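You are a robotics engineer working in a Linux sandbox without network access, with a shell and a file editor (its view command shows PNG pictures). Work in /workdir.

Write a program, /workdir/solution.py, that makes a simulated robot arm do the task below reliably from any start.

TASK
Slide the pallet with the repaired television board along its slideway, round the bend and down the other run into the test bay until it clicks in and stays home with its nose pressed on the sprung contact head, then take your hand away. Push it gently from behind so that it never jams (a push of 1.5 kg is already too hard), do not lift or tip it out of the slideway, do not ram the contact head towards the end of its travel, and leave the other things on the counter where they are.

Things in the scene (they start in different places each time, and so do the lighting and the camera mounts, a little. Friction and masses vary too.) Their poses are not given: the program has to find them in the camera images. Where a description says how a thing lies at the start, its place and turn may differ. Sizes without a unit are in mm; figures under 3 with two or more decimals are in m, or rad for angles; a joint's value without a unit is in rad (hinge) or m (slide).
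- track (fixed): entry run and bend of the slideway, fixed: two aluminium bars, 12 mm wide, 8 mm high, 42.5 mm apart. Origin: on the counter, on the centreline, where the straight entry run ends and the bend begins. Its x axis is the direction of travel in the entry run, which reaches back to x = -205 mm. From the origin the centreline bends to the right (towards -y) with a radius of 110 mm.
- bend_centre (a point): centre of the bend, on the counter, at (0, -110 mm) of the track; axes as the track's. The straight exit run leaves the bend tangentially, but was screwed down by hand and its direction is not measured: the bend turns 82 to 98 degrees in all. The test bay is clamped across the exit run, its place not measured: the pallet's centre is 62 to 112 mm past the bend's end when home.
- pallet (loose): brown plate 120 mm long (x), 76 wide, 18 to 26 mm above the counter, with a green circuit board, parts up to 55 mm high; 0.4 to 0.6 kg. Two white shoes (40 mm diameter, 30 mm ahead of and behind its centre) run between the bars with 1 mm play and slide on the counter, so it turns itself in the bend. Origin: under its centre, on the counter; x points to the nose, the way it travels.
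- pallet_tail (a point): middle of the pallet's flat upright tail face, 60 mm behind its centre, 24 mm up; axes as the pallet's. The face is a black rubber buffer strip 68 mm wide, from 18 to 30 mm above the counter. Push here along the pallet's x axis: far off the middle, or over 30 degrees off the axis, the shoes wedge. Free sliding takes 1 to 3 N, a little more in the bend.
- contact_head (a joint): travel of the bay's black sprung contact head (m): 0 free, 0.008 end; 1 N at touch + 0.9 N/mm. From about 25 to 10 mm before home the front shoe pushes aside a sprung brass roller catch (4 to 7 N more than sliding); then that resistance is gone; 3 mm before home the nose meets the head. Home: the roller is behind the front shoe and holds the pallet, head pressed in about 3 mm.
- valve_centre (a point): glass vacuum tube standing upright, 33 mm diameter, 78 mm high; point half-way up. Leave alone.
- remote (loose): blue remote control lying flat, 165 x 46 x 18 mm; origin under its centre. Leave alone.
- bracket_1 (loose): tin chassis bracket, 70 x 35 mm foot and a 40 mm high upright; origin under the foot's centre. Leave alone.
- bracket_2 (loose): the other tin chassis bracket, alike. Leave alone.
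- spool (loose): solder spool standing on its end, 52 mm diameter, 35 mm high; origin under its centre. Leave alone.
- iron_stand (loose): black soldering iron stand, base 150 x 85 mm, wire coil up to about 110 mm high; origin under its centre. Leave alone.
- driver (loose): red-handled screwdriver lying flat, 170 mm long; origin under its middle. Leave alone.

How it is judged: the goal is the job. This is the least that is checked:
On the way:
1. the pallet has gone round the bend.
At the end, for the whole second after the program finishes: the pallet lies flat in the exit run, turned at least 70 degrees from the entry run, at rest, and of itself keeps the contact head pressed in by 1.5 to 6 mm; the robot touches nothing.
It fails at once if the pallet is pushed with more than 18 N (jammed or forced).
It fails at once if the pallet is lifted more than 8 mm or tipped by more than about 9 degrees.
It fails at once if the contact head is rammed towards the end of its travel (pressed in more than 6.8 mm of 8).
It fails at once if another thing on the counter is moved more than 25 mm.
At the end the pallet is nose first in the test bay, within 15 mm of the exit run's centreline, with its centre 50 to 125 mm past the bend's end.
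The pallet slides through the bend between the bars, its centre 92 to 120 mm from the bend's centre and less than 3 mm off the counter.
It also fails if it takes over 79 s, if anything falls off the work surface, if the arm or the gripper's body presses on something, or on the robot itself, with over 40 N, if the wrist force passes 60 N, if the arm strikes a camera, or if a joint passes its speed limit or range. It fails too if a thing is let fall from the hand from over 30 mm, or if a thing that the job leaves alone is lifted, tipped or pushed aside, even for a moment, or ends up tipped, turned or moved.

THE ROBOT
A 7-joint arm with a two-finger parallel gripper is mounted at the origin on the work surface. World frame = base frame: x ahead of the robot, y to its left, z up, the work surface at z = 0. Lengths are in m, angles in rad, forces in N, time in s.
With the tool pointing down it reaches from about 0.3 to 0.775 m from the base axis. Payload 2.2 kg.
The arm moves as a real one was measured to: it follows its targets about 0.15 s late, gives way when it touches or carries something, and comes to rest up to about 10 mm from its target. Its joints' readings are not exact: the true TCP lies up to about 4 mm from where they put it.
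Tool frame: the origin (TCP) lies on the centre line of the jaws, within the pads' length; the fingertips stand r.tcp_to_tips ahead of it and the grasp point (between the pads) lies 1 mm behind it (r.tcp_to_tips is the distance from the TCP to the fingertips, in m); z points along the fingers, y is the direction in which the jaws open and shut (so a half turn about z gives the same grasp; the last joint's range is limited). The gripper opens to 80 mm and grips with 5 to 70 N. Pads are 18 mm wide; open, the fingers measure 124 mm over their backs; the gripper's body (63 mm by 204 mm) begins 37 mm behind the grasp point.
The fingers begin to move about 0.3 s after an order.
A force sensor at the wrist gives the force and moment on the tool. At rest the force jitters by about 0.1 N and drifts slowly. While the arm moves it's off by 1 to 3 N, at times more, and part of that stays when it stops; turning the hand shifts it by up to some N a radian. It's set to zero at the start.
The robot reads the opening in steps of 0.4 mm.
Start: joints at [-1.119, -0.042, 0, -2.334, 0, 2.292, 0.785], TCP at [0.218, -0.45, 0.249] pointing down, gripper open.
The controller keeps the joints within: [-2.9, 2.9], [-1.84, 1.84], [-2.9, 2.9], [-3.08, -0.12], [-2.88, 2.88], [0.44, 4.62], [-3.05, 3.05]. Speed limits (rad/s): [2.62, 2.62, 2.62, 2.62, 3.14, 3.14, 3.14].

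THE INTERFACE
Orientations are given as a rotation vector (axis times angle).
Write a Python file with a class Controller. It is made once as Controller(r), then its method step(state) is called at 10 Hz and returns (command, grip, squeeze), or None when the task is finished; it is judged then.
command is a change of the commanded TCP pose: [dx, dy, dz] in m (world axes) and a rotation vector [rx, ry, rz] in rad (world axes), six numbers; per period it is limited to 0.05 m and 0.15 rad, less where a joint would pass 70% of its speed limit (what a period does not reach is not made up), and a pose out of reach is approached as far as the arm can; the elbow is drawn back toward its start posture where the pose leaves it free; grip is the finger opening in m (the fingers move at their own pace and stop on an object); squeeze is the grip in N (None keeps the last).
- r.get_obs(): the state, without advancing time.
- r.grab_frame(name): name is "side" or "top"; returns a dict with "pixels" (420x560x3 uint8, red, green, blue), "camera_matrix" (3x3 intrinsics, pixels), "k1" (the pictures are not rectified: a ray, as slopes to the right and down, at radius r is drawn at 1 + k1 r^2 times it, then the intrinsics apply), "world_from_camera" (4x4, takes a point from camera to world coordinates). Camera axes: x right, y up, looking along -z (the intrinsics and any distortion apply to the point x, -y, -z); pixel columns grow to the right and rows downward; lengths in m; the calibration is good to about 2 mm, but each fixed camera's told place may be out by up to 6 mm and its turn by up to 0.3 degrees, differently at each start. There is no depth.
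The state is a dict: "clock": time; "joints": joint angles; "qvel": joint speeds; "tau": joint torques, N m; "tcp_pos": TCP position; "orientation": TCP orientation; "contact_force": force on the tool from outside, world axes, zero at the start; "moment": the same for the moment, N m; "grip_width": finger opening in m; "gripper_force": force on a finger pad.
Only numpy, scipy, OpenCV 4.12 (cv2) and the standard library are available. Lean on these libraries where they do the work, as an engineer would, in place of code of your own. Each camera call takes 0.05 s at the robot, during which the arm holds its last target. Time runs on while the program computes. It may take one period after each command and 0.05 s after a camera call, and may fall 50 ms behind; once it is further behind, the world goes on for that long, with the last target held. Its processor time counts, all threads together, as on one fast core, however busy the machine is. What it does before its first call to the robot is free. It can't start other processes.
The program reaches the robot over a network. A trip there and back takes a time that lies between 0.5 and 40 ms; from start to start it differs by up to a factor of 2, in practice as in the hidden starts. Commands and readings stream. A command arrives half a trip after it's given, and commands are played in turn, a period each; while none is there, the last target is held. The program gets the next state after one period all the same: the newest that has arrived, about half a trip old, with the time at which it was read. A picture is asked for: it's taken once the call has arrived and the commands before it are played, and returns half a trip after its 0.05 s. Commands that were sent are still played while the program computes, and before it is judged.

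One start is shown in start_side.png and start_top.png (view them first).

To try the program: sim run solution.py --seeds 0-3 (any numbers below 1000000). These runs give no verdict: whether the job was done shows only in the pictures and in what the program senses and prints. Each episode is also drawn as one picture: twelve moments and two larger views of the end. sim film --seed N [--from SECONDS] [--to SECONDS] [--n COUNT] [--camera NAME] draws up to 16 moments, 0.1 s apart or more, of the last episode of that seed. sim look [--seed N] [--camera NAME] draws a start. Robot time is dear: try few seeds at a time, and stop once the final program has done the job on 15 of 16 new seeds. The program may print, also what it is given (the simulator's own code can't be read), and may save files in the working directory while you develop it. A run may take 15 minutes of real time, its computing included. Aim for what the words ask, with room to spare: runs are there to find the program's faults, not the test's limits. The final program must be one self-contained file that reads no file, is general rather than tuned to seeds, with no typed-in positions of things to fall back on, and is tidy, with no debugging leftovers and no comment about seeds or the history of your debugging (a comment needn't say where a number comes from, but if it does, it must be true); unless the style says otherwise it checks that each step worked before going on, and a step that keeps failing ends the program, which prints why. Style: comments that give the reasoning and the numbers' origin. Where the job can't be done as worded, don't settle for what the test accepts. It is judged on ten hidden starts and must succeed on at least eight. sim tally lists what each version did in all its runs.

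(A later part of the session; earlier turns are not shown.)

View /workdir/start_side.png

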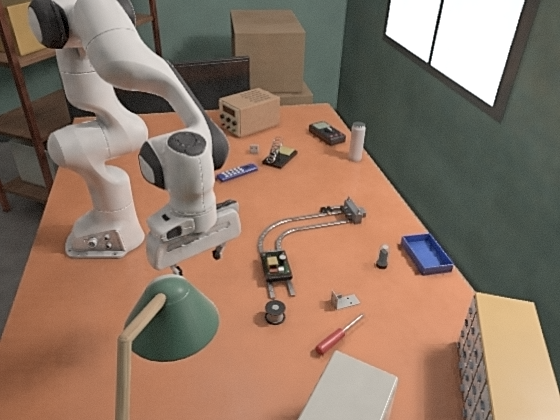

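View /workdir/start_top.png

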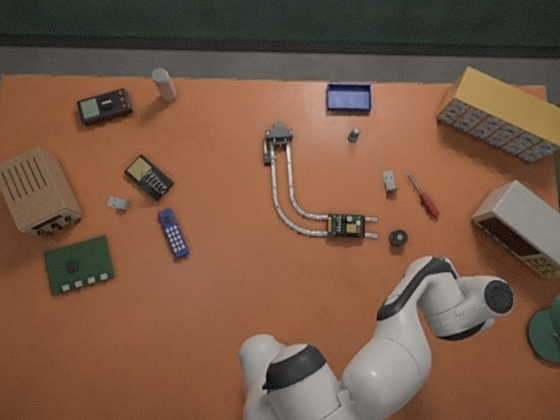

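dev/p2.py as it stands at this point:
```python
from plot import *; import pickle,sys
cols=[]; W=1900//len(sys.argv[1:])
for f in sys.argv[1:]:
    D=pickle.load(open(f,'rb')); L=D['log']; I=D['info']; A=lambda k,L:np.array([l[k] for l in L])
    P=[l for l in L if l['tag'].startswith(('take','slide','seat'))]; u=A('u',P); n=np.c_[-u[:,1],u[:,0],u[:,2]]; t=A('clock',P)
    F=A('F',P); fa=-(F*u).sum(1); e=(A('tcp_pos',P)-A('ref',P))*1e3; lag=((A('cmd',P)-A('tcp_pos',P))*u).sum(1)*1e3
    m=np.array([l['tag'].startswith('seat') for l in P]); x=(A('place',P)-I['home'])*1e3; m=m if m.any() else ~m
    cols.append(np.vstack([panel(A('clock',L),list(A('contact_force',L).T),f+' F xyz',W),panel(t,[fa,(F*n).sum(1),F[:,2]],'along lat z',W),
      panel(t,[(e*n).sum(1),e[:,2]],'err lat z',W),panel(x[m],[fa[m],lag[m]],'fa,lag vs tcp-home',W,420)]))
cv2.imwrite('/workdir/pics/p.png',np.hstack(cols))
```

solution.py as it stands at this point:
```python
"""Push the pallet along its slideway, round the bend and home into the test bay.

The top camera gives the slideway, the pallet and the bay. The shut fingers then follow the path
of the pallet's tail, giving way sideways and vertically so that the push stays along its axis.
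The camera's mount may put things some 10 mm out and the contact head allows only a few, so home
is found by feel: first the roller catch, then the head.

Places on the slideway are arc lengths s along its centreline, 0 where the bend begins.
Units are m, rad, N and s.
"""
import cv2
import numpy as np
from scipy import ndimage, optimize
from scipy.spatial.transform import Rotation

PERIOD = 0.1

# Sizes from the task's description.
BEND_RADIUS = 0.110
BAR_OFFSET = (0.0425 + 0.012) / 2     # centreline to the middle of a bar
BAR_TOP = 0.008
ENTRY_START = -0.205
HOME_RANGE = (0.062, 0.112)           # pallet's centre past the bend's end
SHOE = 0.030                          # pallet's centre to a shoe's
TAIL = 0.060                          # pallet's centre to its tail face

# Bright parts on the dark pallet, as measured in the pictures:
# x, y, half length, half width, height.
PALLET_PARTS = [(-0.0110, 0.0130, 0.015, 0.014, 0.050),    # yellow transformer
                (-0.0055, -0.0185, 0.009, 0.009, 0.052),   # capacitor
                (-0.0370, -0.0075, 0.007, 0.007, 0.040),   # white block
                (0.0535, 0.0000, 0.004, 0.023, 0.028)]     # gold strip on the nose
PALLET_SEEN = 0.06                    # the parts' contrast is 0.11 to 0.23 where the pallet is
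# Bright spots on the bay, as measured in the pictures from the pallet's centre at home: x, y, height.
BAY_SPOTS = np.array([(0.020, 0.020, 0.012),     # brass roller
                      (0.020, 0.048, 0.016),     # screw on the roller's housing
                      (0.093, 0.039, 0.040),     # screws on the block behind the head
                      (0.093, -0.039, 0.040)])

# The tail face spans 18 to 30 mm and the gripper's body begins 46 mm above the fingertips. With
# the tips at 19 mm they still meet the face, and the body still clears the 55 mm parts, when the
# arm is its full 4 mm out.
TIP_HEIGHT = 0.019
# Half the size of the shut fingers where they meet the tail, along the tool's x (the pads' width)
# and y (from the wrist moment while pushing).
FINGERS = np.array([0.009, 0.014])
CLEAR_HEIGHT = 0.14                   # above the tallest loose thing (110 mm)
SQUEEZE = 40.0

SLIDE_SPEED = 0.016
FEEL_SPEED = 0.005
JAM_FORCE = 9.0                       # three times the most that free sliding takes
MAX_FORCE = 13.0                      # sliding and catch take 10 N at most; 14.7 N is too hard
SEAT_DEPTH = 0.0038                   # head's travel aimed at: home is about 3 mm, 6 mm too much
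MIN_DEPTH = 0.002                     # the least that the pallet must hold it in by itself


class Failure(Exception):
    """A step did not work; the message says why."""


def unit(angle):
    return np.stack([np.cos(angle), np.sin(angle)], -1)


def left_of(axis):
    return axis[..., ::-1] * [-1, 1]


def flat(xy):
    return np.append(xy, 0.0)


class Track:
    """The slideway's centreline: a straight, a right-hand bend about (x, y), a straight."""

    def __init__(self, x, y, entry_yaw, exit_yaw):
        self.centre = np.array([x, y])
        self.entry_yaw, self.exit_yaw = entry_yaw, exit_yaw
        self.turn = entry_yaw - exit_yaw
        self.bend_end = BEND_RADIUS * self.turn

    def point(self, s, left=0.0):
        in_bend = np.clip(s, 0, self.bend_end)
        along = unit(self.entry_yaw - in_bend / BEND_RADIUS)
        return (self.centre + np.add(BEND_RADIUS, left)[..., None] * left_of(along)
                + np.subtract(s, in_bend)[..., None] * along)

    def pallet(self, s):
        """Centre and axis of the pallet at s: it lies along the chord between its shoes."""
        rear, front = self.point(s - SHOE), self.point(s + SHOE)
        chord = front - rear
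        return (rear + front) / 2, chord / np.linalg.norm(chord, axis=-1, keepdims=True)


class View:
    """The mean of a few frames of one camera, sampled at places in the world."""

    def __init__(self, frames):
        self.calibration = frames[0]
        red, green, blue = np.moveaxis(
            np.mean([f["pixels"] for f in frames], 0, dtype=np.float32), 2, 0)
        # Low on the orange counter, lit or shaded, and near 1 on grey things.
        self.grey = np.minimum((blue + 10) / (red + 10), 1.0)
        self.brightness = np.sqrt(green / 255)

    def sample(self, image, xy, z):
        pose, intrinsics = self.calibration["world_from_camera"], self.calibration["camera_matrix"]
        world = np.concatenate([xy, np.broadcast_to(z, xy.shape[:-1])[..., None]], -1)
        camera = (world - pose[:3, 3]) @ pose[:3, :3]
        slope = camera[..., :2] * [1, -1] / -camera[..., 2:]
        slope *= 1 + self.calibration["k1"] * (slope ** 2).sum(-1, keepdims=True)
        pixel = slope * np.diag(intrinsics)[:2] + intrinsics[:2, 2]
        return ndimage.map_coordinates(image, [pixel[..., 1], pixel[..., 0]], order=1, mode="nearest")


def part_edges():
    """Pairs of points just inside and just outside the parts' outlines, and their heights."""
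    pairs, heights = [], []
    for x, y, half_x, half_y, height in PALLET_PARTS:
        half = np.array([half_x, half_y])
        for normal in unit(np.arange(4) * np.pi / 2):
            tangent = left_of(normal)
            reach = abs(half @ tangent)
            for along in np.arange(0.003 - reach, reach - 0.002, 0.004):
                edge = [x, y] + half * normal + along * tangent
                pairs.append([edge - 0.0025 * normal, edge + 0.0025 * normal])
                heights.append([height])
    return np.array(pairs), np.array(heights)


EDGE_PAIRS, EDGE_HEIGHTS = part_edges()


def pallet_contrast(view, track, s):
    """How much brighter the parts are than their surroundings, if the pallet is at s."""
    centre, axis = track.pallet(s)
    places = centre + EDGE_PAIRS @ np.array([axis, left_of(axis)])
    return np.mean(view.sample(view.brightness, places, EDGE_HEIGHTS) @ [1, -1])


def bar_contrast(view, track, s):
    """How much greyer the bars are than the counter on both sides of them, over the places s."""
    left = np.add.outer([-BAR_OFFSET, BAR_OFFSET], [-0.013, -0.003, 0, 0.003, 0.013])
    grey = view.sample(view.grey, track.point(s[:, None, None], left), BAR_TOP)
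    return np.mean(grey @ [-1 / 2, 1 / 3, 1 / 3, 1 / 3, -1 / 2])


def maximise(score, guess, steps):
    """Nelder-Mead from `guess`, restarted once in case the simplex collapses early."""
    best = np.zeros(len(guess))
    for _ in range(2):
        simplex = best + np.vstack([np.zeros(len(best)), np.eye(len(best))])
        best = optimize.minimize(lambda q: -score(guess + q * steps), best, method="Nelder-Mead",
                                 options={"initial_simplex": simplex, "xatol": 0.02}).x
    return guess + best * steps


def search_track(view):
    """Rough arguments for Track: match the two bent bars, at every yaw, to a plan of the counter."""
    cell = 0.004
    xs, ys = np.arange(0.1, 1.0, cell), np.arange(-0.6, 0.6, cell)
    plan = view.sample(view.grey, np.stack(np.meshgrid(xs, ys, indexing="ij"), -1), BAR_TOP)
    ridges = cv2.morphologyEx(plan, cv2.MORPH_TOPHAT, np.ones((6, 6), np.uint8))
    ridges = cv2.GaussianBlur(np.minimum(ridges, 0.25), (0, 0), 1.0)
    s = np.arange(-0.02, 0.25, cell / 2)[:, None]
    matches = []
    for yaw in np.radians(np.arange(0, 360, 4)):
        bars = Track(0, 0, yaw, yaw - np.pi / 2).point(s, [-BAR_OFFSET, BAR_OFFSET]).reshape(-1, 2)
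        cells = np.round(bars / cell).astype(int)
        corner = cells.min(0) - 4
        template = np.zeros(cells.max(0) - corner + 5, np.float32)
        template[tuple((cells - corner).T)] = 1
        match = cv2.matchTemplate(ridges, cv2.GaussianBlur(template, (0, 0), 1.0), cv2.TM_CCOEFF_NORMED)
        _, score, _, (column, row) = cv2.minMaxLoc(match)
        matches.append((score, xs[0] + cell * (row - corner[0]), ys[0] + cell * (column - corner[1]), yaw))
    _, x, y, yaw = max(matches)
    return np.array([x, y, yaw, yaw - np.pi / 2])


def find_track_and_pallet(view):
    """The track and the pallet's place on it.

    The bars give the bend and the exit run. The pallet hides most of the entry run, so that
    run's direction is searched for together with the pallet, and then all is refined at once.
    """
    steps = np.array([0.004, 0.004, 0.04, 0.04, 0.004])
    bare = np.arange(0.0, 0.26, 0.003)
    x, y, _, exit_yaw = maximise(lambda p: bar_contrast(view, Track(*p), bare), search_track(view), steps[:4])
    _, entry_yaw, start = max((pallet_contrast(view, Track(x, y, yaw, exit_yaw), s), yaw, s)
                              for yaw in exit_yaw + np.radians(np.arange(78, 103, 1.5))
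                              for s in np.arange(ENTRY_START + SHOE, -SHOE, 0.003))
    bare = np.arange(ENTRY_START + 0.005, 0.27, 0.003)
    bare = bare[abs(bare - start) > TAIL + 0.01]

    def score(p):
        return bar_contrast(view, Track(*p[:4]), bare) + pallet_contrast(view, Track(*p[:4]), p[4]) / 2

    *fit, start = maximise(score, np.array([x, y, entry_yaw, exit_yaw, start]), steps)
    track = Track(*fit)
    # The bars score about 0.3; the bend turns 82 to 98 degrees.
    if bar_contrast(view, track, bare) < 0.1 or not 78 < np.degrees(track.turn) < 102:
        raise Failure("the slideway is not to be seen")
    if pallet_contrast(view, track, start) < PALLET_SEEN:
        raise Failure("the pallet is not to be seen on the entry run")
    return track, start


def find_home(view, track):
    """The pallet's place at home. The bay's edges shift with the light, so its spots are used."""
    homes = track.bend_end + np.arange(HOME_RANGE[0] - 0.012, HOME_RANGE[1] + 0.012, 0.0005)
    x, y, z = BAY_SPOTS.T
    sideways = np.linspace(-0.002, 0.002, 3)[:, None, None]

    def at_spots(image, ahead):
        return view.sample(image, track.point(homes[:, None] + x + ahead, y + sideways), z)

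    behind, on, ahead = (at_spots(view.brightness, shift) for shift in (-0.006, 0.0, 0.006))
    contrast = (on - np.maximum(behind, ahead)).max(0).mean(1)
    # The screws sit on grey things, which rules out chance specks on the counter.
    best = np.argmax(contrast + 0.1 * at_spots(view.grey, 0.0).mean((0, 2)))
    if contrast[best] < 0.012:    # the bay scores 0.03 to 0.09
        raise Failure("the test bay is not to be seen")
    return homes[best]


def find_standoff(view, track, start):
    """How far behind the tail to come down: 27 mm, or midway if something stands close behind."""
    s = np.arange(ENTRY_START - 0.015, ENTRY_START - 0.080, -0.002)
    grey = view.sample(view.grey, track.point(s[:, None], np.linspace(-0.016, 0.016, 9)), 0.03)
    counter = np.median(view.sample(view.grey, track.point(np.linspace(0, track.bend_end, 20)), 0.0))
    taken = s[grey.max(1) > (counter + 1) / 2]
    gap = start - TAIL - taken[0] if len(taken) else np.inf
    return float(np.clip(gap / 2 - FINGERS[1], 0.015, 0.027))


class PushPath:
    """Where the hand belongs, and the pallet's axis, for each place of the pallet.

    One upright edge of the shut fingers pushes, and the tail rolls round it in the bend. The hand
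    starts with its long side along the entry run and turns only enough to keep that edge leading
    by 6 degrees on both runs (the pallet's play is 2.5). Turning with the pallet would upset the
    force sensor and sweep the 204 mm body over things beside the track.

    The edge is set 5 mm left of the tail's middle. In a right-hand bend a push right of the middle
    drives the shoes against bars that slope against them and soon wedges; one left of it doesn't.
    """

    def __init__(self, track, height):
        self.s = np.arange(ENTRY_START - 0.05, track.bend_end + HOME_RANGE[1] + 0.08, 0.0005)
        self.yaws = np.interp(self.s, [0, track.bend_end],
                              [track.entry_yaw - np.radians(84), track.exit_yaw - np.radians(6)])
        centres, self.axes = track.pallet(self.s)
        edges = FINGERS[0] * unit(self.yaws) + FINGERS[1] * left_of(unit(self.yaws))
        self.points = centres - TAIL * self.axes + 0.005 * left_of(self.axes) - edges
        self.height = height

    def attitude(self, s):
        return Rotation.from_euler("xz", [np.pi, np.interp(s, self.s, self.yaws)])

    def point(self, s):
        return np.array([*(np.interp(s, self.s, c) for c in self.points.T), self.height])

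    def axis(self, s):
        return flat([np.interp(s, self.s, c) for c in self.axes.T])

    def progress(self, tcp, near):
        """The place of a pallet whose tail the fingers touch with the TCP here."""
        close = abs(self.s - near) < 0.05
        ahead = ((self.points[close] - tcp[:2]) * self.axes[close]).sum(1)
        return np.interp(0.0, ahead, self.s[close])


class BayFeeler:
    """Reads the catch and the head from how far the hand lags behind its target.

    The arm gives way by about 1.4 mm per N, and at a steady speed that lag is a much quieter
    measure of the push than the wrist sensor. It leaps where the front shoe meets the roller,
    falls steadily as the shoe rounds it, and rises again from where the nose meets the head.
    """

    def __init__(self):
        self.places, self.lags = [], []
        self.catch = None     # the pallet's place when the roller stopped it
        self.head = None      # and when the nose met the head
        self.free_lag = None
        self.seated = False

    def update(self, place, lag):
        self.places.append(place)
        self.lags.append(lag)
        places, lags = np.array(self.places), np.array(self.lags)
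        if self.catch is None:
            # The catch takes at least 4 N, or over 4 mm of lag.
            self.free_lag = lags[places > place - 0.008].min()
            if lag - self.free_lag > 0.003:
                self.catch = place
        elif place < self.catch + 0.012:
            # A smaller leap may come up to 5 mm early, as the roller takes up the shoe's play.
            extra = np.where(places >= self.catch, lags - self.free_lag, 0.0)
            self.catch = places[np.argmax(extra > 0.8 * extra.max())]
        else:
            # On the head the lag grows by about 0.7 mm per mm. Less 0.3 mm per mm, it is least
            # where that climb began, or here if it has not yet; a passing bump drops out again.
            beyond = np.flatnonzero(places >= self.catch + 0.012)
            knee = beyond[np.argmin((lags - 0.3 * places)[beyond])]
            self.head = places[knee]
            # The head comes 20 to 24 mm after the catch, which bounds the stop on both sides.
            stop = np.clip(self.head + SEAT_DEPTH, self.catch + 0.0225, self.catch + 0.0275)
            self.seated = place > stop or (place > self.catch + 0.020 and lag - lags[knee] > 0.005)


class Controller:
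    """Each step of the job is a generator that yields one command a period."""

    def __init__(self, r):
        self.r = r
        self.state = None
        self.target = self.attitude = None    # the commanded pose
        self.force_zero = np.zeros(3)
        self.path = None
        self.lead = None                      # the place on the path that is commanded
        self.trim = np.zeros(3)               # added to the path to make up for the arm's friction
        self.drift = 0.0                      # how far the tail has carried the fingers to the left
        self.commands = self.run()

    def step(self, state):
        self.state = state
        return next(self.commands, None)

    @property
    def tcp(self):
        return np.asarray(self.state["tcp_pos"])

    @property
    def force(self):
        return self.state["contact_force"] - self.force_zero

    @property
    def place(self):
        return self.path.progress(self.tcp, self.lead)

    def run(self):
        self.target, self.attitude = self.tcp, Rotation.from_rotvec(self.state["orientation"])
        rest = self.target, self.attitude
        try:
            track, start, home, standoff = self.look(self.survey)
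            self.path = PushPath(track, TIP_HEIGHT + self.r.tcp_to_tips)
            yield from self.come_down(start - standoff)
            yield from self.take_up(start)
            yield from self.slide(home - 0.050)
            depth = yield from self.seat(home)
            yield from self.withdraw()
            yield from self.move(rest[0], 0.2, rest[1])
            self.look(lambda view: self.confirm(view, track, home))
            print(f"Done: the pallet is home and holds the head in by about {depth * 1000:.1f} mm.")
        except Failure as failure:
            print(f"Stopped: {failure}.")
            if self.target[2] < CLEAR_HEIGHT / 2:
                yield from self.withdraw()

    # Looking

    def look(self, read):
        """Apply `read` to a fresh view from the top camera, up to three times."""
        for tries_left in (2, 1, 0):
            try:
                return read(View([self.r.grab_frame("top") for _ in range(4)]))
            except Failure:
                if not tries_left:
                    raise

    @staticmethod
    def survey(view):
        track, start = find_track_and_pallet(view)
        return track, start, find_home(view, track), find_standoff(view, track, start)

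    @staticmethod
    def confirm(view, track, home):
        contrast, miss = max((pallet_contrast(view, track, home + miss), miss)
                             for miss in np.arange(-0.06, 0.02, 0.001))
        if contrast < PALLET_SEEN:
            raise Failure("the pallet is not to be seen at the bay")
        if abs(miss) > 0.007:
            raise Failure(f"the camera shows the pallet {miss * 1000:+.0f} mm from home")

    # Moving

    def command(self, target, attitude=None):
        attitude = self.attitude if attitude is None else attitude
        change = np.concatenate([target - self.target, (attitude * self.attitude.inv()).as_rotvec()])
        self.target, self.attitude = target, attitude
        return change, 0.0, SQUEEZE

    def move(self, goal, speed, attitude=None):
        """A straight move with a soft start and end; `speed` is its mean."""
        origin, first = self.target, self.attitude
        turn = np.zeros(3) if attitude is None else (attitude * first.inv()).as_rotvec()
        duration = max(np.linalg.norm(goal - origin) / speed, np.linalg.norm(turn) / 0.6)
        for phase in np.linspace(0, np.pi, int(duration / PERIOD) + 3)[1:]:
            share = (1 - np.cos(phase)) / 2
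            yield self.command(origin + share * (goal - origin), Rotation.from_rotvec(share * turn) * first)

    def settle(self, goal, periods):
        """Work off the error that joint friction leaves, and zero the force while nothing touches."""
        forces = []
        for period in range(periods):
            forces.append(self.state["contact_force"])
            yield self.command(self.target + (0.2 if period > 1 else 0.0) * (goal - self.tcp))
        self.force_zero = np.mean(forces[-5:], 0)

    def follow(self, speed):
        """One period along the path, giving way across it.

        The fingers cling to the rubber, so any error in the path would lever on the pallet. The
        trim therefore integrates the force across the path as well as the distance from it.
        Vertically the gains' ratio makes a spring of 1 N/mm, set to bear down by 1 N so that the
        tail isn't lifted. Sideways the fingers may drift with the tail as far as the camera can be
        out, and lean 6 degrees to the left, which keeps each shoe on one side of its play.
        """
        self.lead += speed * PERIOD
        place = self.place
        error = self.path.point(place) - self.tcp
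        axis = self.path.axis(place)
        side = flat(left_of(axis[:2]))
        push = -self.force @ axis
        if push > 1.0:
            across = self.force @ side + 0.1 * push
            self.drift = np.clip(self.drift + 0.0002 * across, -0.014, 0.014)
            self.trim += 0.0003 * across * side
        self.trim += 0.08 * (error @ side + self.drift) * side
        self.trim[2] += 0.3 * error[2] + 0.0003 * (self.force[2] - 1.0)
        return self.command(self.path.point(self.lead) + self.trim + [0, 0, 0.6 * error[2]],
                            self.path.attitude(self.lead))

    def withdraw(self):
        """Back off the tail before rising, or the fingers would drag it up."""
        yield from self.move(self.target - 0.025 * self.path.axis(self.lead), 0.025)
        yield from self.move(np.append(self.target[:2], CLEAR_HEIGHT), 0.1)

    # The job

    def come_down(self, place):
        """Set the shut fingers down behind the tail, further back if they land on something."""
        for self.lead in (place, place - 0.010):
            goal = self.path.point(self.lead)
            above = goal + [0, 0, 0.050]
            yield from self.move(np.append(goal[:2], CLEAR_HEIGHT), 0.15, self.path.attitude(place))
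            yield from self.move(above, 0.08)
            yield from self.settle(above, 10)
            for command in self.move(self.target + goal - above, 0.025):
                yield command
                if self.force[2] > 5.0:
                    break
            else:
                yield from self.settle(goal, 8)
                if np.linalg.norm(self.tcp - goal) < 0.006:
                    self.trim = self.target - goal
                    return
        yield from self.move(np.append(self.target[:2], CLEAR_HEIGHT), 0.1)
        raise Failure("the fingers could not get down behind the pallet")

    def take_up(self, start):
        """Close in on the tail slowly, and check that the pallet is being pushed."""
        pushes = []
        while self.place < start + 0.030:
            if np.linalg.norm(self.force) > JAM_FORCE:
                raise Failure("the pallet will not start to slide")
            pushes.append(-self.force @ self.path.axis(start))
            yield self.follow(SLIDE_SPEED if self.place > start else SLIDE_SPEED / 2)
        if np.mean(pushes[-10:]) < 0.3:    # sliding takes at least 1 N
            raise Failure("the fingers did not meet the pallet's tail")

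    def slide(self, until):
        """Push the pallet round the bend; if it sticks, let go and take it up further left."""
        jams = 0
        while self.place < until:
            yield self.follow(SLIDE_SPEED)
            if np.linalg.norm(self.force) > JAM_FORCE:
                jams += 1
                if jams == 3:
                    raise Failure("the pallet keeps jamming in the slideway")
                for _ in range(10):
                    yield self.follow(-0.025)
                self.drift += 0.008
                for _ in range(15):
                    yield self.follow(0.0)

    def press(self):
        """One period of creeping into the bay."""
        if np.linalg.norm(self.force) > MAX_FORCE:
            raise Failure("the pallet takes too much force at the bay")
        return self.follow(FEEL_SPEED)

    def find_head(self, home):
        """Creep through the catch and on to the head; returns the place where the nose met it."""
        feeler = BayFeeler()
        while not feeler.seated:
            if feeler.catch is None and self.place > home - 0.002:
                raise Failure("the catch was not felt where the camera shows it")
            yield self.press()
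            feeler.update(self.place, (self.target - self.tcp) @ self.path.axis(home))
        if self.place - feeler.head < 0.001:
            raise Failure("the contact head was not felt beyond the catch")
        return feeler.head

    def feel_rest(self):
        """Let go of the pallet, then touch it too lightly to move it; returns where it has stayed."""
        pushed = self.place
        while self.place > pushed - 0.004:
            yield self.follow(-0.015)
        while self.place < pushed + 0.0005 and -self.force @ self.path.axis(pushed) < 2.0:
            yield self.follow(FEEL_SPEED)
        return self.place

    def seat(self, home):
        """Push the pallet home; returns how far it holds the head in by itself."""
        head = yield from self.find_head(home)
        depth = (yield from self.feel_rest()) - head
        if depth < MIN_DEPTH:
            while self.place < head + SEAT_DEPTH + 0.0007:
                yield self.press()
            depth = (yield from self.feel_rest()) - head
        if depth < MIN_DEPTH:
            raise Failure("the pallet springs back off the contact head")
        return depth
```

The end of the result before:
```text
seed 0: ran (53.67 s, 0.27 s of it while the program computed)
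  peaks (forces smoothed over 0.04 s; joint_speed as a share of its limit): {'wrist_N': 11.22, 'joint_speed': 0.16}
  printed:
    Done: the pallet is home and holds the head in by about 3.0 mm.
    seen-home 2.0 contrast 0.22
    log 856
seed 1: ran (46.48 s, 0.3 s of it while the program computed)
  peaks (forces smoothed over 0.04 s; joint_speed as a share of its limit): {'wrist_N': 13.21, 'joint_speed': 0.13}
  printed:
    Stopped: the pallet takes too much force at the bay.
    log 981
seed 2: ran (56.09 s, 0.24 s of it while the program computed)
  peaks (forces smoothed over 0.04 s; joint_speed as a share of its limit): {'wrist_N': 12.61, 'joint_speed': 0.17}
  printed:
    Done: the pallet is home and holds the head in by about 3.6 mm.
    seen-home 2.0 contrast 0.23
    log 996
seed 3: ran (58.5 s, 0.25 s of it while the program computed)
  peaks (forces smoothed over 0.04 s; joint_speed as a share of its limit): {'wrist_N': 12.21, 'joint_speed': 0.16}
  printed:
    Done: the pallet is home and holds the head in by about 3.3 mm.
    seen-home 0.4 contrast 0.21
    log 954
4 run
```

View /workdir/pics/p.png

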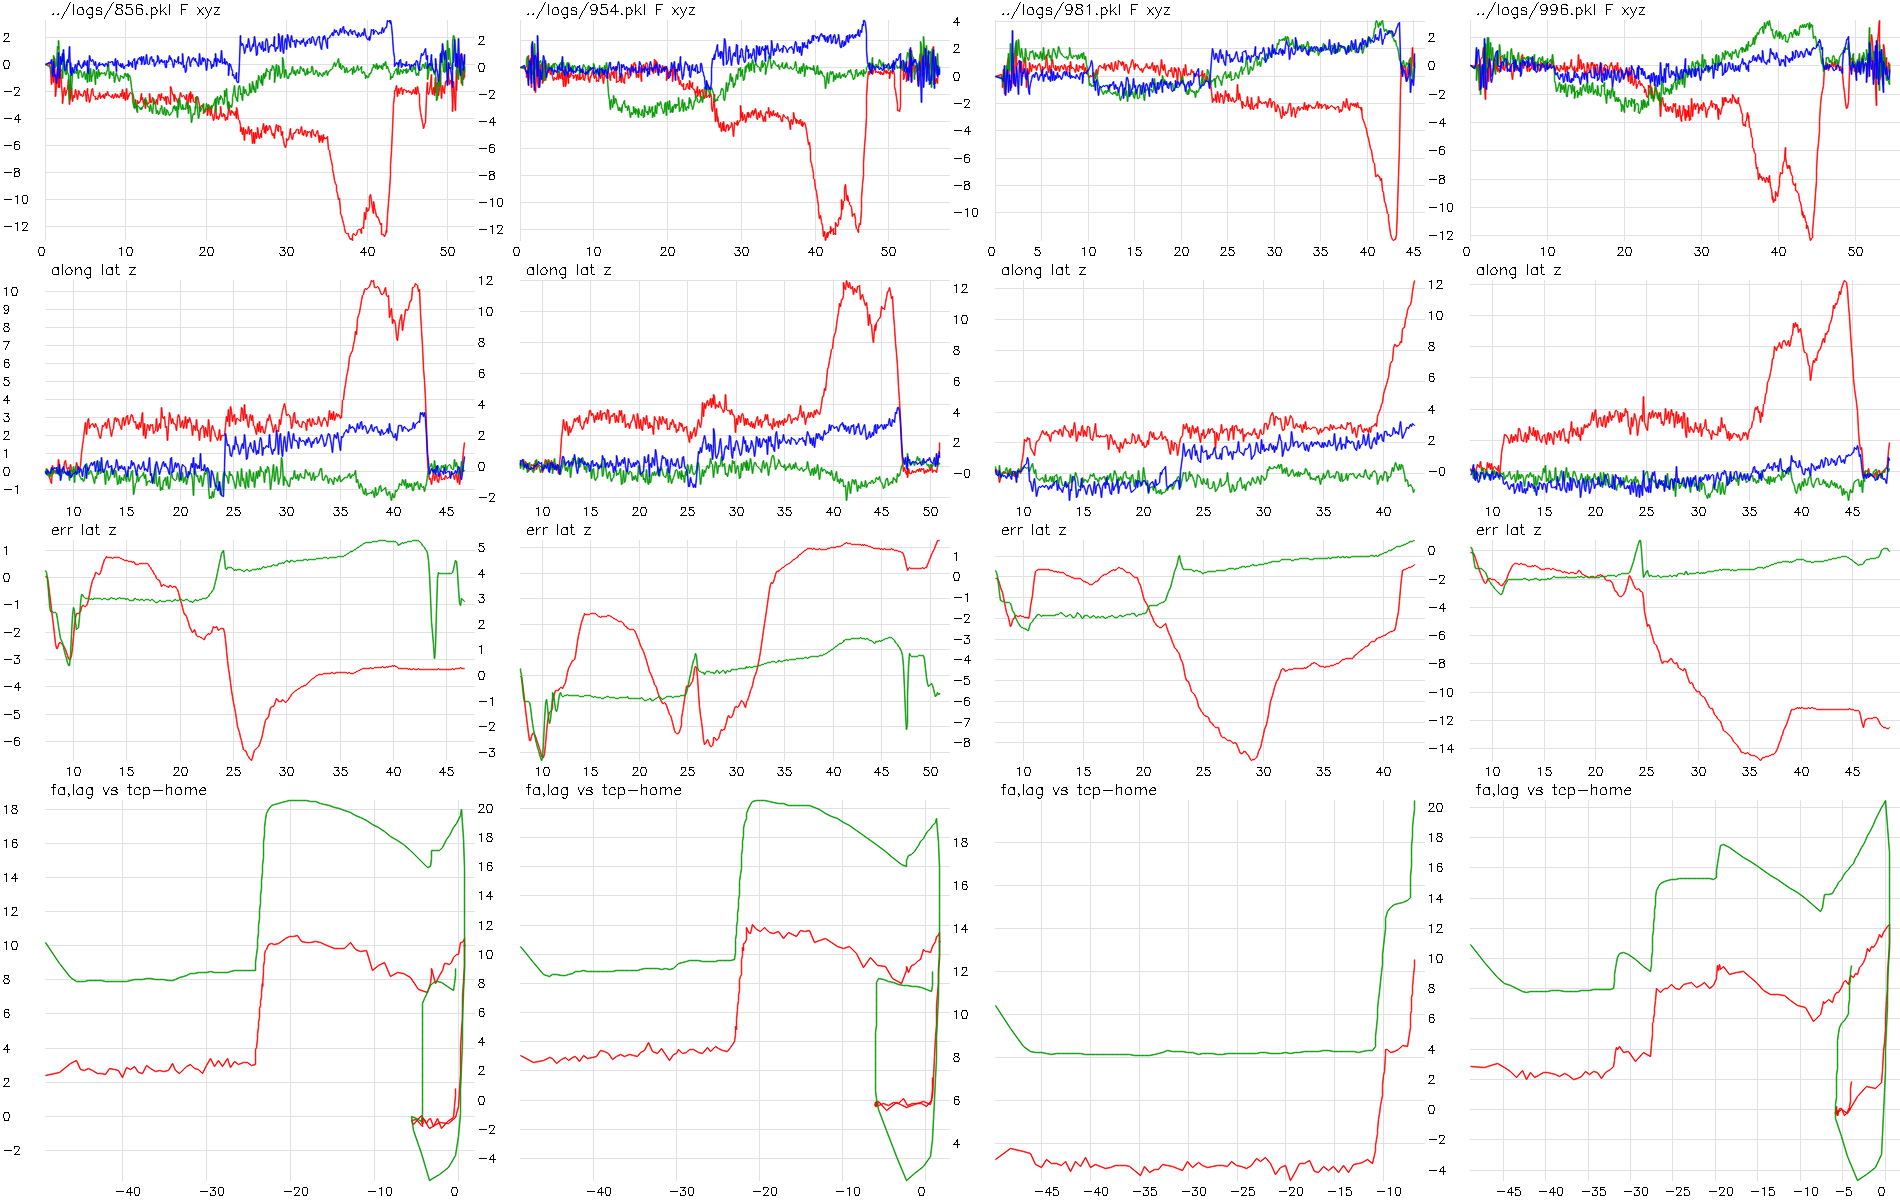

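```bash
cd /workdir; python3 - <<'E'
s=open('solution.py').read()
def between(a,b,new):
    global s
    i=s.index(a); j=s.index(b,i) if b else len(s); s=s[:i]+new+s[j:]
def rep(a,b):
    global s
    assert s.count(a)==1,a; s=s.replace(a,b)
rep("SLIDE_SPEED = 0.016","""# Where the fingers push, to the left of the tail's middle. In a right-hand bend a push right of the
# middle drives the shoes on to bars that slope against them, and soon wedges; a push left of it
# does not. At the catch it is the other way about: a push on the left adds to the roller's load.
BEND_OFFSET = 0.006
BAY_OFFSET = -0.004

SLIDE_SPEED = 0.018""")
between("\n    The edge is set 5 mm left",'    """\n\n    def __init__(self, track, height)','')
rep("+ 0.005 * left_of(self.axes)","+ BEND_OFFSET * left_of(self.axes)")
rep("        self.height = height\n","        self.height, self.bend_end = height, track.bend_end\n")
rep("(0.020, 0.020, 0.012)","(0.019, 0.020, 0.012)");rep("(0.020, 0.048","(0.019, 0.048");rep("(0.093, 0.039","(0.092, 0.039");rep("(0.093, -0.039","(0.092, -0.039")
between("        if self.catch is None:\n            # The catch takes","class Controller",'''        if self.catch is None:
            self.free_lag = lags[places > place - 0.008].min()
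            if lag - self.free_lag > 0.003:
                self.catch = place
        elif place < self.catch + 0.006:
            # A lesser leap may come some 5 mm early, as the roller takes up the shoe's play. The
            # catch proper takes at least 4 N, about 5 mm of lag.
            extra = np.where(places >= self.catch, lags - self.free_lag, 0.0)
            self.catch = places[np.argmax(extra > min(0.0045, 0.8 * extra.max()))]
        elif place > self.catch + 0.017:
            # On the head the lag grows by about 0.7 mm per mm. Less 0.3 mm per mm, it is least
            # where that climb began, or here if it has not yet; a passing bump drops out again.
            beyond = np.flatnonzero(places > self.catch + 0.017)
            knee = beyond[np.argmin((lags - 0.3 * places)[beyond])]
            self.head = places[knee]
            # The head is felt 20 to 21 mm after the catch, which bounds the stop on both sides.
            stop = np.clip(self.head + SEAT_DEPTH, self.catch + 0.023, self.catch + 0.026)
            self.seated = place > stop or lag - lags[knee] > 0.005


''')
rep("""out, and lean 6 degrees to the left, which keeps each shoe on one side of its play.""",
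"""out. In the bend they lean 11 degrees to the left, the way the tail swings.""")
rep("""            across = self.force @ side + 0.1 * push
""","""            lean = 0.2 if 0 < place < self.path.bend_end else 0.0
            across = self.force @ side + lean * push
""")
rep("""        self.trim += 0.08 * (error @ side + self.drift) * side""","""        self.trim += (0.08 if push > 1.0 else 0.2) * (error @ side + self.drift) * side""")
rep("-0.014, 0.014)","-0.018, 0.018)")
between("    def take_up(self","    def press(self)",'''    def take_up(self, start):
        """Close in on the tail slowly, and shift the path to where the tail is really met."""
        axis = self.path.axis(start)
        places, pushes = [], []
        while self.place < start + 0.030:
            if np.linalg.norm(self.force) > JAM_FORCE:
                raise Failure("the pallet will not start to slide")
            places.append(self.place)
            pushes.append(-self.force @ axis)
            yield self.follow(SLIDE_SPEED if self.place > start else SLIDE_SPEED / 2)
        sliding = np.mean(pushes[-8:])
        if sliding < 0.3:    # sliding takes at least 1 N
            raise Failure("the fingers did not meet the pallet's tail")
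        # The push steps up from nothing where this running sum turns.
        touch = np.argmin(np.cumsum(np.array(pushes) - min(sliding / 2, 1.0)))
        shift = np.clip(places[touch] - start, -0.016, 0.016)
        self.path.points += shift * axis[:2]
        self.lead -= shift

    def let_go(self):
        """Back the fingers just clear of the tail; returns the place they had pushed it to."""
        pushed = self.place
        while self.place > pushed - 0.003:
            yield self.follow(-0.020)
        return pushed

    def step_aside(self, drift):
        """Let go and move the fingers across the tail; returns the place they had pushed it to."""
        pushed = yield from self.let_go()
        for self.drift in np.interp(np.arange(14), [0, 5], [self.drift, drift]):
            yield self.follow(0.0)
        return pushed

    def slide(self, until):
        """Push the pallet round the bend; if it sticks, take it up again further left."""
        jams = 0
        while self.place < until:
            yield self.follow(SLIDE_SPEED)
            if np.linalg.norm(self.force) > JAM_FORCE:
                jams += 1
                if jams == 3:
                    raise Failure("the pallet keeps jamming in the slideway")
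                yield from self.step_aside(self.drift + 0.008)

''')
rep('''        feeler = BayFeeler()
''','''        pushed = yield from self.step_aside(BAY_OFFSET - BEND_OFFSET)
        while self.place < pushed + 0.002:
            yield self.press() if self.place > pushed - 0.002 else self.follow(2 * FEEL_SPEED)
        feeler = BayFeeler()
''')
rep('''        pushed = self.place
        while self.place > pushed - 0.004:
            yield self.follow(-0.015)
''','''        pushed = yield from self.let_go()
''')
rep("home - 0.050","home - 0.052")
rep("self.place > home - 0.002","self.place > home - 0.004")
open('solution.py','w').write(s)
E
cat >> dev/tail.py <<'E'
_Feeler=BayFeeler
class BayFeeler(_Feeler):
    def update(s,p,l):
        super().update(p,l)
        if s.seated: print('catch->head %.1f  stop depth %.1f  peak extra lag %.1f'%((s.head-s.catch)*1e3,(p-s.head)*1e3,(max(s.lags)-s.free_lag)*1e3))
E
mkdir old3; mv logs/* old3/; cat solution.py dev/tail.py > dev/t.py; sim run dev/t.py --seeds 1-4 | grep -v drawn; cd dev; python3 p2.py ../logs/*.pkl
```

View /workdir/pics/p.png

```text
seed 1: ran (58.31 s, 0.28 s of it while the program computed)
  peaks (forces smoothed over 0.04 s; joint_speed as a share of its limit): {'wrist_N': 8.01, 'joint_speed': 0.16}
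  printed:
    catch->head 20.6  stop depth 4.0  peak extra lag 6.7
    Done: the pallet is home and holds the head in by about 2.4 mm.
    seen-home 1.2 contrast 0.18
    log 981
seed 2: ran (56.83 s, 0.28 s of it while the program computed)
  peaks (forces smoothed over 0.04 s; joint_speed as a share of its limit): {'wrist_N': 9.1, 'joint_speed': 0.16}
  printed:
    catch->head 21.2  stop depth 3.9  peak extra lag 7.9
    Done: the pallet is home and holds the head in by about 2.5 mm.
    seen-home 1.6 contrast 0.19
    log 996
seed 3: ran (59.11 s, 0.36 s of it while the program computed)
  peaks (forces smoothed over 0.04 s; joint_speed as a share of its limit): {'wrist_N': 8.56, 'joint_speed': 0.16}
  printed:
    catch->head 19.6  stop depth 4.0  peak extra lag 8.0
    Done: the pallet is home and holds the head in by about 3.8 mm.
    seen-home -0.6 contrast 0.21
    log 954
seed 4: ran (67.86 s, 0.62 s of it while the program computed)
  peaks (forces smoothed over 0.04 s; joint_speed as a share of its limit): {'wrist_N': 8.37, 'joint_speed': 0.2}
  printed:
    catch->head 20.9  stop depth 4.0  peak extra lag 6.3
    Done: the pallet is home and holds the head in by about 2.0 mm.
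    seen-home 1.0 contrast 0.17
    log 1046
4 run
```

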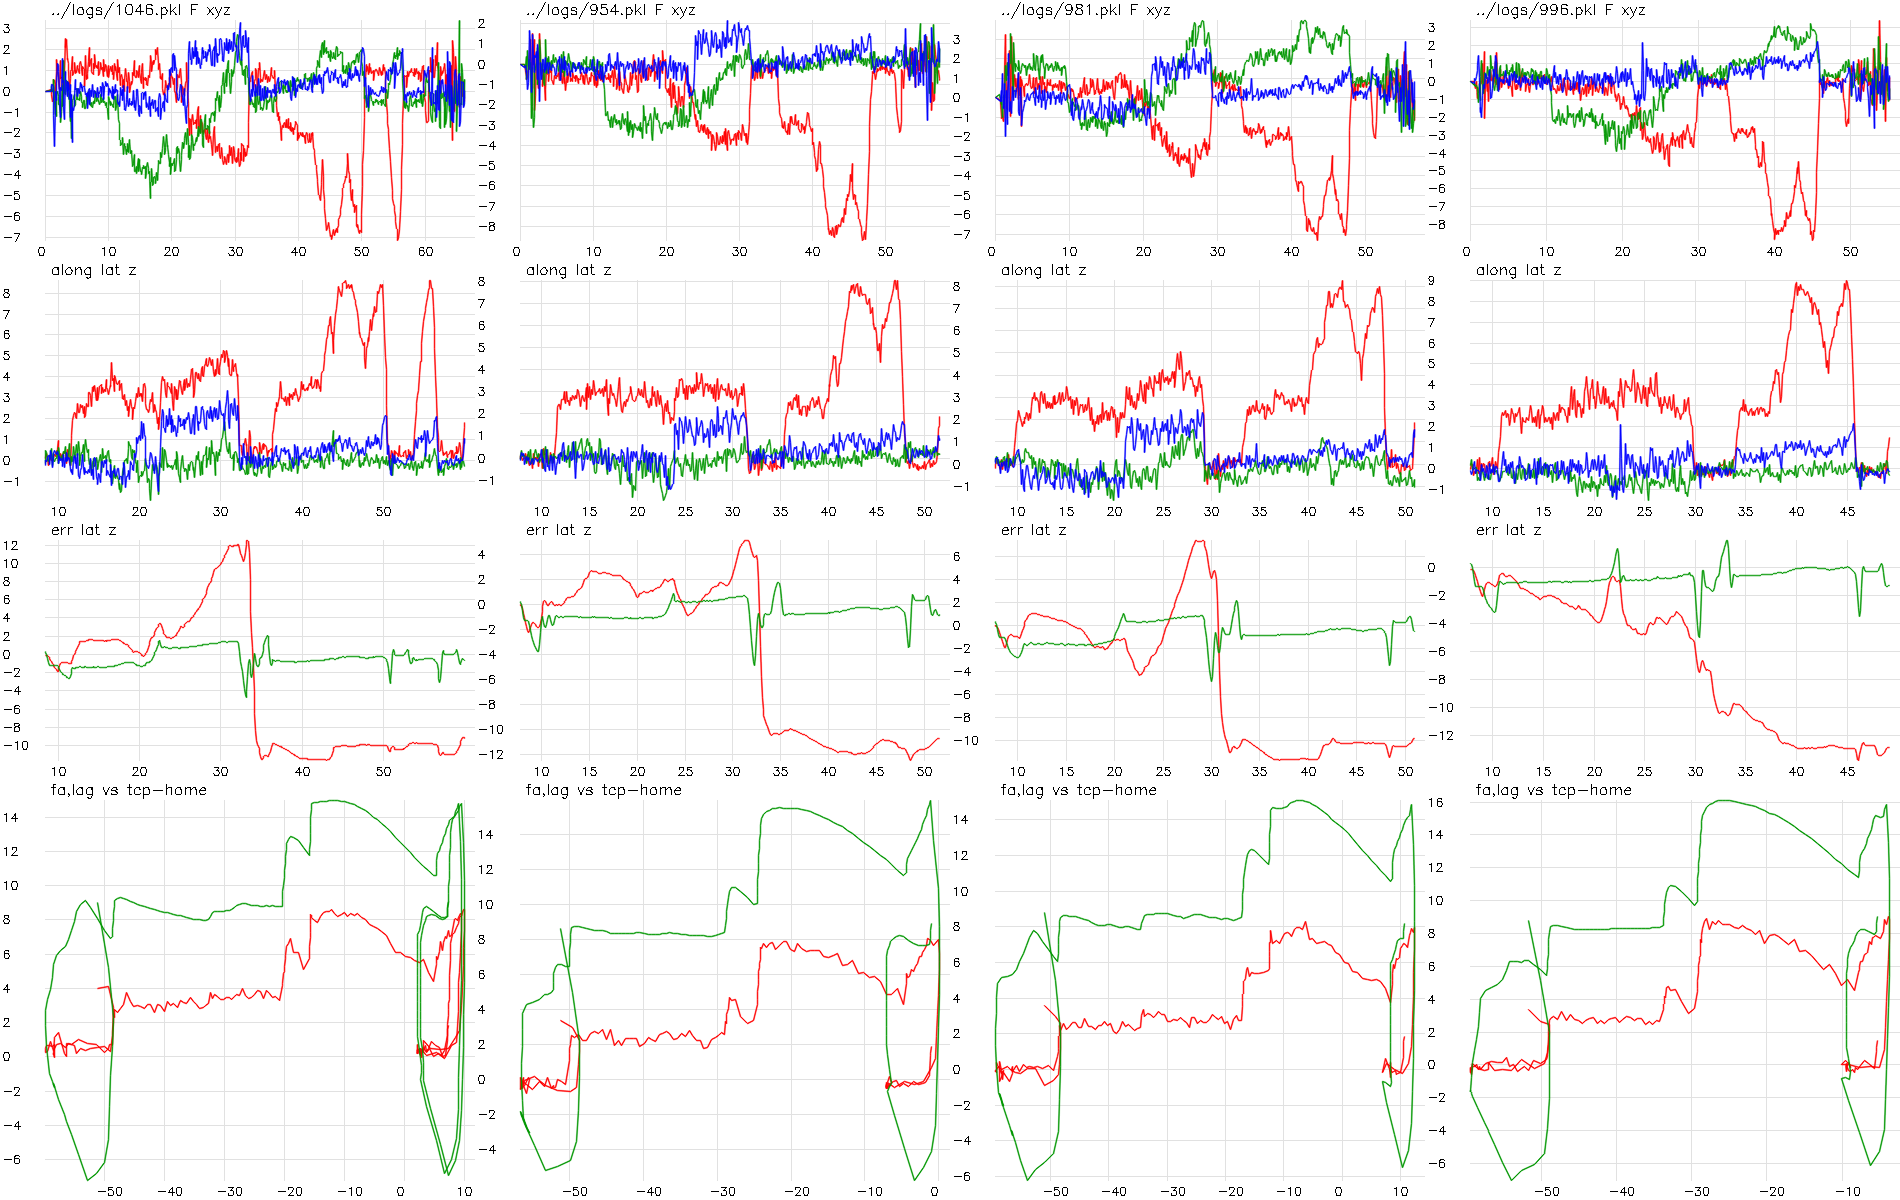

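```bash
cd /workdir/dev; cat > q3.py <<'E'
import pickle,sys,numpy as np
for f in sys.argv[1:]:
    D=pickle.load(open(f,'rb')); I=D['info']; L=D['log']
    k=next(i for i,l in enumerate(L) if 'feel_rest' in l['tag'] or 'touch_again' in l['tag'])
    print(f)
    for l in L[k-26:k+45]:
        if not l['tag'].startswith('seat'): break
        u=l['u']; n=np.array([-u[1],u[0],0]); e=(l['tcp_pos']-l['ref'])*1e3
        if abs(l['F']@u)>.5: print('  %.1f x %.2f F %.1f lat %.1f z %.1f | e %.1f %.1f lag %.1f'%(l['clock'],(l['place']-I['home'])*1e3,-l['F']@u,l['F']@n,l['F'][2],e@n,e[2],(l['cmd']-l['tcp_pos'])@u*1e3))
E
python3 q3.py ../logs/981.pkl ../logs/954.pkl ../old2/981.pkl
```

```text
../logs/981.pkl
  44.6 x 1.08 F 5.9 lat 0.1 z 0.4 | e -10.2 -0.4 lag 13.2
  44.7 x 1.88 F 5.5 lat -0.0 z 0.4 | e -10.2 -0.4 lag 12.9
  44.8 x 2.71 F 5.5 lat -0.1 z 0.2 | e -10.2 -0.4 lag 12.6
  44.9 x 3.53 F 5.1 lat -0.1 z 0.2 | e -10.2 -0.4 lag 12.3
  45.0 x 4.32 F 5.0 lat -0.1 z 0.2 | e -10.2 -0.4 lag 12.0
  45.1 x 5.10 F 5.0 lat 0.1 z 0.7 | e -10.2 -0.4 lag 11.7
  45.2 x 5.87 F 5.1 lat -0.1 z 0.6 | e -10.2 -0.5 lag 11.5
  45.3 x 6.63 F 5.0 lat 0.0 z 0.3 | e -10.2 -0.5 lag 11.2
  45.4 x 7.44 F 4.5 lat -0.3 z 0.6 | e -10.2 -0.5 lag 10.9
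  45.5 x 8.27 F 3.8 lat -0.2 z 0.2 | e -10.2 -0.5 lag 10.6
  45.6 x 8.63 F 4.8 lat 0.1 z 0.6 | e -10.2 -0.6 lag 10.7
  45.7 x 8.67 F 5.0 lat -0.2 z 0.4 | e -10.2 -0.5 lag 11.2
  45.8 x 8.72 F 5.4 lat 0.1 z 0.6 | e -10.3 -0.5 lag 11.6
  45.9 x 8.76 F 5.9 lat 0.2 z 0.9 | e -10.3 -0.5 lag 12.1
  46.0 x 8.98 F 5.7 lat 0.3 z 0.9 | e -10.3 -0.5 lag 12.3
  46.1 x 9.28 F 6.2 lat 0.3 z 0.7 | e -10.3 -0.4 lag 12.5
  46.2 x 9.54 F 6.2 lat 0.3 z 0.9 | e -10.2 -0.4 lag 12.8
  46.3 x 9.82 F 6.3 lat 0.1 z 1.1 | e -10.3 -0.4 lag 13.0
  46.4 x 10.10 F 6.8 lat -0.2 z 0.6 | e -10.3 -0.4 lag 13.2
  46.5 x 10.35 F 6.9 lat 0.0 z 0.9 | e -10.3 -0.4 lag 13.5
  46.6 x 10.62 F 7.1 lat -0.1 z 0.6 | e -10.2 -0.4 lag 13.7
  46.7 x 10.83 F 7.0 lat -0.6 z 0.7 | e -10.2 -0.4 lag 14.0
  46.8 x 11.21 F 6.8 lat -0.1 z 0.6 | e -10.3 -0.3 lag 14.1
  46.9 x 11.57 F 7.5 lat 0.2 z 1.3 | e -10.3 -0.4 lag 14.3
  47.0 x 11.71 F 7.7 lat 0.4 z 1.0 | e -10.3 -0.4 lag 14.6
  47.1 x 11.96 F 7.9 lat 0.2 z 0.8 | e -10.3 -0.3 lag 14.9
  47.2 x 12.22 F 7.7 lat -0.0 z 1.0 | e -10.3 -0.3 lag 12.6
  47.3 x 12.48 F 8.0 lat -0.1 z 1.3 | e -10.3 -0.3 lag 10.3
  47.4 x 12.51 F 7.6 lat -0.0 z 0.9 | e -10.3 -0.3 lag 8.3
  47.5 x 12.49 F 7.5 lat 0.2 z 1.1 | e -10.3 -0.3 lag 6.3
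  47.6 x 12.41 F 6.7 lat 0.1 z 1.1 | e -10.3 -0.4 lag 4.4
  47.7 x 12.30 F 5.5 lat 0.4 z 1.4 | e -10.3 -0.5 lag 2.5
  47.8 x 12.18 F 4.1 lat 0.6 z 1.6 | e -10.3 -0.5 lag 0.6
  47.9 x 12.04 F 2.5 lat 0.2 z 1.3 | e -10.3 -0.6 lag -1.2
  48.0 x 11.86 F 1.3 lat -0.2 z 1.3 | e -10.4 -0.7 lag -3.0
  48.6 x 7.54 F 0.6 lat -1.0 z 0.1 | e -10.9 -1.7 lag -0.7
  50.8 x 10.49 F 0.7 lat -0.9 z 1.4 | e -9.9 -0.5 lag 7.3
  50.9 x 10.59 F 1.6 lat -0.7 z 1.6 | e -9.9 -0.6 lag 7.7
  51.0 x 10.64 F 1.9 lat -1.1 z 1.2 | e -9.9 -0.5 lag 8.2
../logs/954.pkl
  44.5 x -11.60 F 6.8 lat 0.3 z 0.3 | e -11.5 -0.3 lag 14.1
  44.6 x -10.87 F 6.0 lat 0.5 z 0.4 | e -11.4 -0.3 lag 13.8
  44.7 x -10.13 F 6.1 lat 0.1 z 0.7 | e -11.4 -0.3 lag 13.6
  44.8 x -9.40 F 5.8 lat 0.1 z 0.5 | e -11.3 -0.3 lag 13.3
  44.9 x -8.67 F 5.9 lat 0.1 z 0.4 | e -11.2 -0.3 lag 13.1
  45.0 x -7.89 F 5.6 lat 0.5 z 0.5 | e -11.1 -0.3 lag 12.8
  45.1 x -7.12 F 4.8 lat 0.5 z 0.1 | e -11.1 -0.3 lag 12.6
  45.2 x -6.33 F 4.9 lat 0.1 z 0.7 | e -11.1 -0.3 lag 12.3
  45.3 x -5.53 F 5.2 lat 0.3 z 0.7 | e -11.0 -0.4 lag 12.0
  45.4 x -4.73 F 4.3 lat 0.6 z 0.3 | e -10.8 -0.4 lag 11.7
  45.5 x -4.40 F 5.5 lat -0.0 z 1.4 | e -10.8 -0.4 lag 11.8
  45.6 x -4.36 F 6.0 lat 0.2 z 0.8 | e -10.8 -0.4 lag 12.3
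  45.7 x -4.22 F 5.8 lat 0.2 z 0.7 | e -10.8 -0.3 lag 12.7
  45.8 x -3.90 F 5.9 lat 0.1 z 0.5 | e -10.9 -0.3 lag 12.8
  45.9 x -3.63 F 6.3 lat 0.2 z 0.9 | e -10.9 -0.3 lag 13.1
  46.0 x -3.39 F 6.2 lat 0.0 z 1.2 | e -10.9 -0.3 lag 13.3
  46.1 x -3.13 F 6.5 lat -0.2 z 0.8 | e -10.9 -0.3 lag 13.6
  46.2 x -2.87 F 6.6 lat 0.1 z 1.1 | e -10.9 -0.3 lag 13.8
  46.3 x -2.62 F 7.0 lat 0.2 z 0.9 | e -10.9 -0.3 lag 14.1
  46.4 x -2.38 F 7.0 lat -0.1 z 0.7 | e -10.9 -0.3 lag 14.3
  46.5 x -2.16 F 7.3 lat -0.2 z 0.4 | e -10.9 -0.2 lag 14.6
  46.6 x -1.90 F 7.4 lat -0.3 z 1.0 | e -11.0 -0.2 lag 14.8
  46.7 x -1.67 F 7.7 lat 0.0 z 1.5 | e -11.0 -0.2 lag 15.1
  46.8 x -1.49 F 8.1 lat -0.2 z 1.2 | e -11.0 -0.2 lag 15.4
  46.9 x -1.28 F 8.0 lat -0.1 z 1.2 | e -11.0 -0.2 lag 15.7
  47.0 x -1.04 F 7.9 lat -0.4 z 1.1 | e -11.1 -0.2 lag 16.0
  47.1 x -0.74 F 7.6 lat -0.3 z 0.8 | e -11.1 -0.1 lag 13.7
  47.2 x 0.02 F 8.0 lat -0.0 z 0.9 | e -11.3 -0.1 lag 10.9
  47.3 x 0.18 F 7.2 lat -0.4 z 0.9 | e -11.4 -0.2 lag 8.8
  47.4 x 0.18 F 7.1 lat -0.4 z 0.8 | e -11.5 -0.2 lag 6.8
  47.5 x 0.11 F 6.3 lat 0.0 z 1.1 | e -11.4 -0.3 lag 4.8
  47.6 x -0.02 F 4.8 lat 0.0 z 1.5 | e -11.5 -0.4 lag 3.0
  47.7 x -0.14 F 3.7 lat 0.1 z 1.7 | e -11.5 -0.5 lag 1.1
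  47.8 x -0.26 F 2.4 lat -0.0 z 1.5 | e -11.5 -0.6 lag -0.8
  47.9 x -0.42 F 1.2 lat 0.6 z 1.5 | e -11.5 -0.7 lag -2.6
  48.0 x -0.91 F 0.7 lat -0.2 z 0.4 | e -11.6 -1.0 lag -4.1
  49.2 x -7.07 F -0.5 lat 0.3 z 0.2 | e -11.7 0.4 lag 3.0
  49.4 x -7.09 F -0.5 lat 0.0 z 0.1 | e -11.7 0.3 lag 4.0
  50.1 x -6.95 F -0.5 lat 0.1 z 0.1 | e -11.5 0.5 lag 7.4
  51.4 x -1.13 F 1.4 lat 0.2 z 1.0 | e -10.7 -0.9 lag 8.1
  51.5 x -1.07 F 1.5 lat 0.1 z 0.8 | e -10.7 -0.8 lag 8.5
../old2/981.pkl
  42.9 x 4.41 F 7.2 lat 0.7 z 1.8 | e 6.6 1.3 lag 13.4
  43.0 x 4.91 F 7.7 lat 0.2 z 2.7 | e 6.8 1.2 lag 13.4
  43.1 x 4.98 F 8.0 lat 0.1 z 2.2 | e 6.8 1.3 lag 13.9
  43.2 x 5.00 F 8.4 lat 0.3 z 2.7 | e 6.8 1.3 lag 14.3
  43.3 x 5.26 F 8.3 lat -0.2 z 2.2 | e 6.9 1.3 lag 14.6
  43.4 x 5.46 F 8.3 lat -0.5 z 2.4 | e 6.9 1.3 lag 14.9
  43.5 x 5.72 F 8.4 lat -0.4 z 2.4 | e 6.9 1.4 lag 15.1
  43.6 x 6.28 F 7.8 lat -0.1 z 2.5 | e 6.9 1.3 lag 15.1
  43.7 x 7.19 F 7.1 lat 0.2 z 2.3 | e 6.8 1.3 lag 14.7
  43.8 x 8.34 F 6.3 lat 0.3 z 1.7 | e 6.8 1.3 lag 14.0
  43.9 x 9.57 F 5.8 lat 0.0 z 1.8 | e 6.8 1.3 lag 13.3
  44.0 x 10.72 F 6.6 lat 0.4 z 2.4 | e 6.8 1.3 lag 12.6
  44.1 x 11.02 F 7.0 lat 0.0 z 2.6 | e 6.8 1.2 lag 12.8
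  44.2 x 11.05 F 7.1 lat -0.0 z 2.6 | e 6.8 1.2 lag 13.3
  44.3 x 11.22 F 7.1 lat 0.1 z 2.0 | e 6.8 1.3 lag 13.6
  44.4 x 11.66 F 7.2 lat 0.5 z 2.2 | e 6.8 1.3 lag 13.7
  44.5 x 12.03 F 7.4 lat 0.5 z 2.5 | e 6.7 1.3 lag 13.8
  44.6 x 12.28 F 7.6 lat 0.2 z 2.6 | e 6.8 1.3 lag 14.1
  44.7 x 12.53 F 7.9 lat 0.2 z 2.1 | e 6.8 1.3 lag 14.3
  44.8 x 12.80 F 7.7 lat -0.1 z 2.1 | e 6.7 1.3 lag 14.6
  44.9 x 13.06 F 8.1 lat 0.1 z 2.2 | e 6.7 1.3 lag 14.8
  45.0 x 13.33 F 8.1 lat 0.2 z 2.6 | e 6.7 1.3 lag 15.0
  45.1 x 13.60 F 8.6 lat 0.4 z 2.6 | e 6.7 1.3 lag 15.3
  45.2 x 13.87 F 8.8 lat 0.0 z 2.8 | e 6.7 1.4 lag 15.5
  45.3 x 14.12 F 8.7 lat 0.2 z 2.5 | e 6.7 1.4 lag 15.7
  45.4 x 14.40 F 8.8 lat 0.1 z 2.8 | e 6.7 1.4 lag 16.0
  45.5 x 14.60 F 9.3 lat 0.2 z 2.4 | e 6.7 1.4 lag 14.3
  45.6 x 14.78 F 9.4 lat 0.2 z 2.6 | e 6.7 1.4 lag 12.6
  45.7 x 14.78 F 8.9 lat 0.0 z 2.8 | e 6.7 1.4 lag 11.1
  45.8 x 14.78 F 8.8 lat -0.1 z 3.0 | e 6.7 1.4 lag 9.6
  45.9 x 14.77 F 9.0 lat 0.4 z 3.2 | e 6.7 1.4 lag 8.1
  46.0 x 14.71 F 8.0 lat 0.3 z 2.8 | e 6.7 1.3 lag 6.6
  46.1 x 14.63 F 7.0 lat 0.4 z 2.9 | e 6.7 1.3 lag 5.2
  46.2 x 14.55 F 6.4 lat 0.9 z 3.2 | e 6.7 1.2 lag 3.8
  46.3 x 14.47 F 5.4 lat 0.8 z 2.9 | e 6.6 1.2 lag 2.4
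  46.4 x 14.38 F 4.7 lat 1.0 z 2.9 | e 6.6 1.1 lag 1.0
  46.5 x 14.29 F 3.2 lat 0.7 z 2.7 | e 6.6 1.0 lag -0.4
  46.6 x 14.13 F 1.1 lat 0.0 z 0.9 | e 6.5 0.9 lag -1.8
  47.8 x 10.28 F -0.6 lat -0.2 z 0.2 | e 6.2 -0.4 lag 2.1
  48.2 x 10.61 F -0.6 lat -0.0 z 0.1 | e 6.3 -0.2 lag 3.7
  49.7 x 14.02 F 1.3 lat -0.4 z 1.3 | e 7.4 -0.8 lag 7.8
  49.8 x 14.08 F 2.1 lat -0.4 z 1.2 | e 7.4 -0.8 lag 8.3
  49.9 x 14.13 F 1.9 lat -0.6 z 1.0 | e 7.4 -0.7 lag 8.7
```

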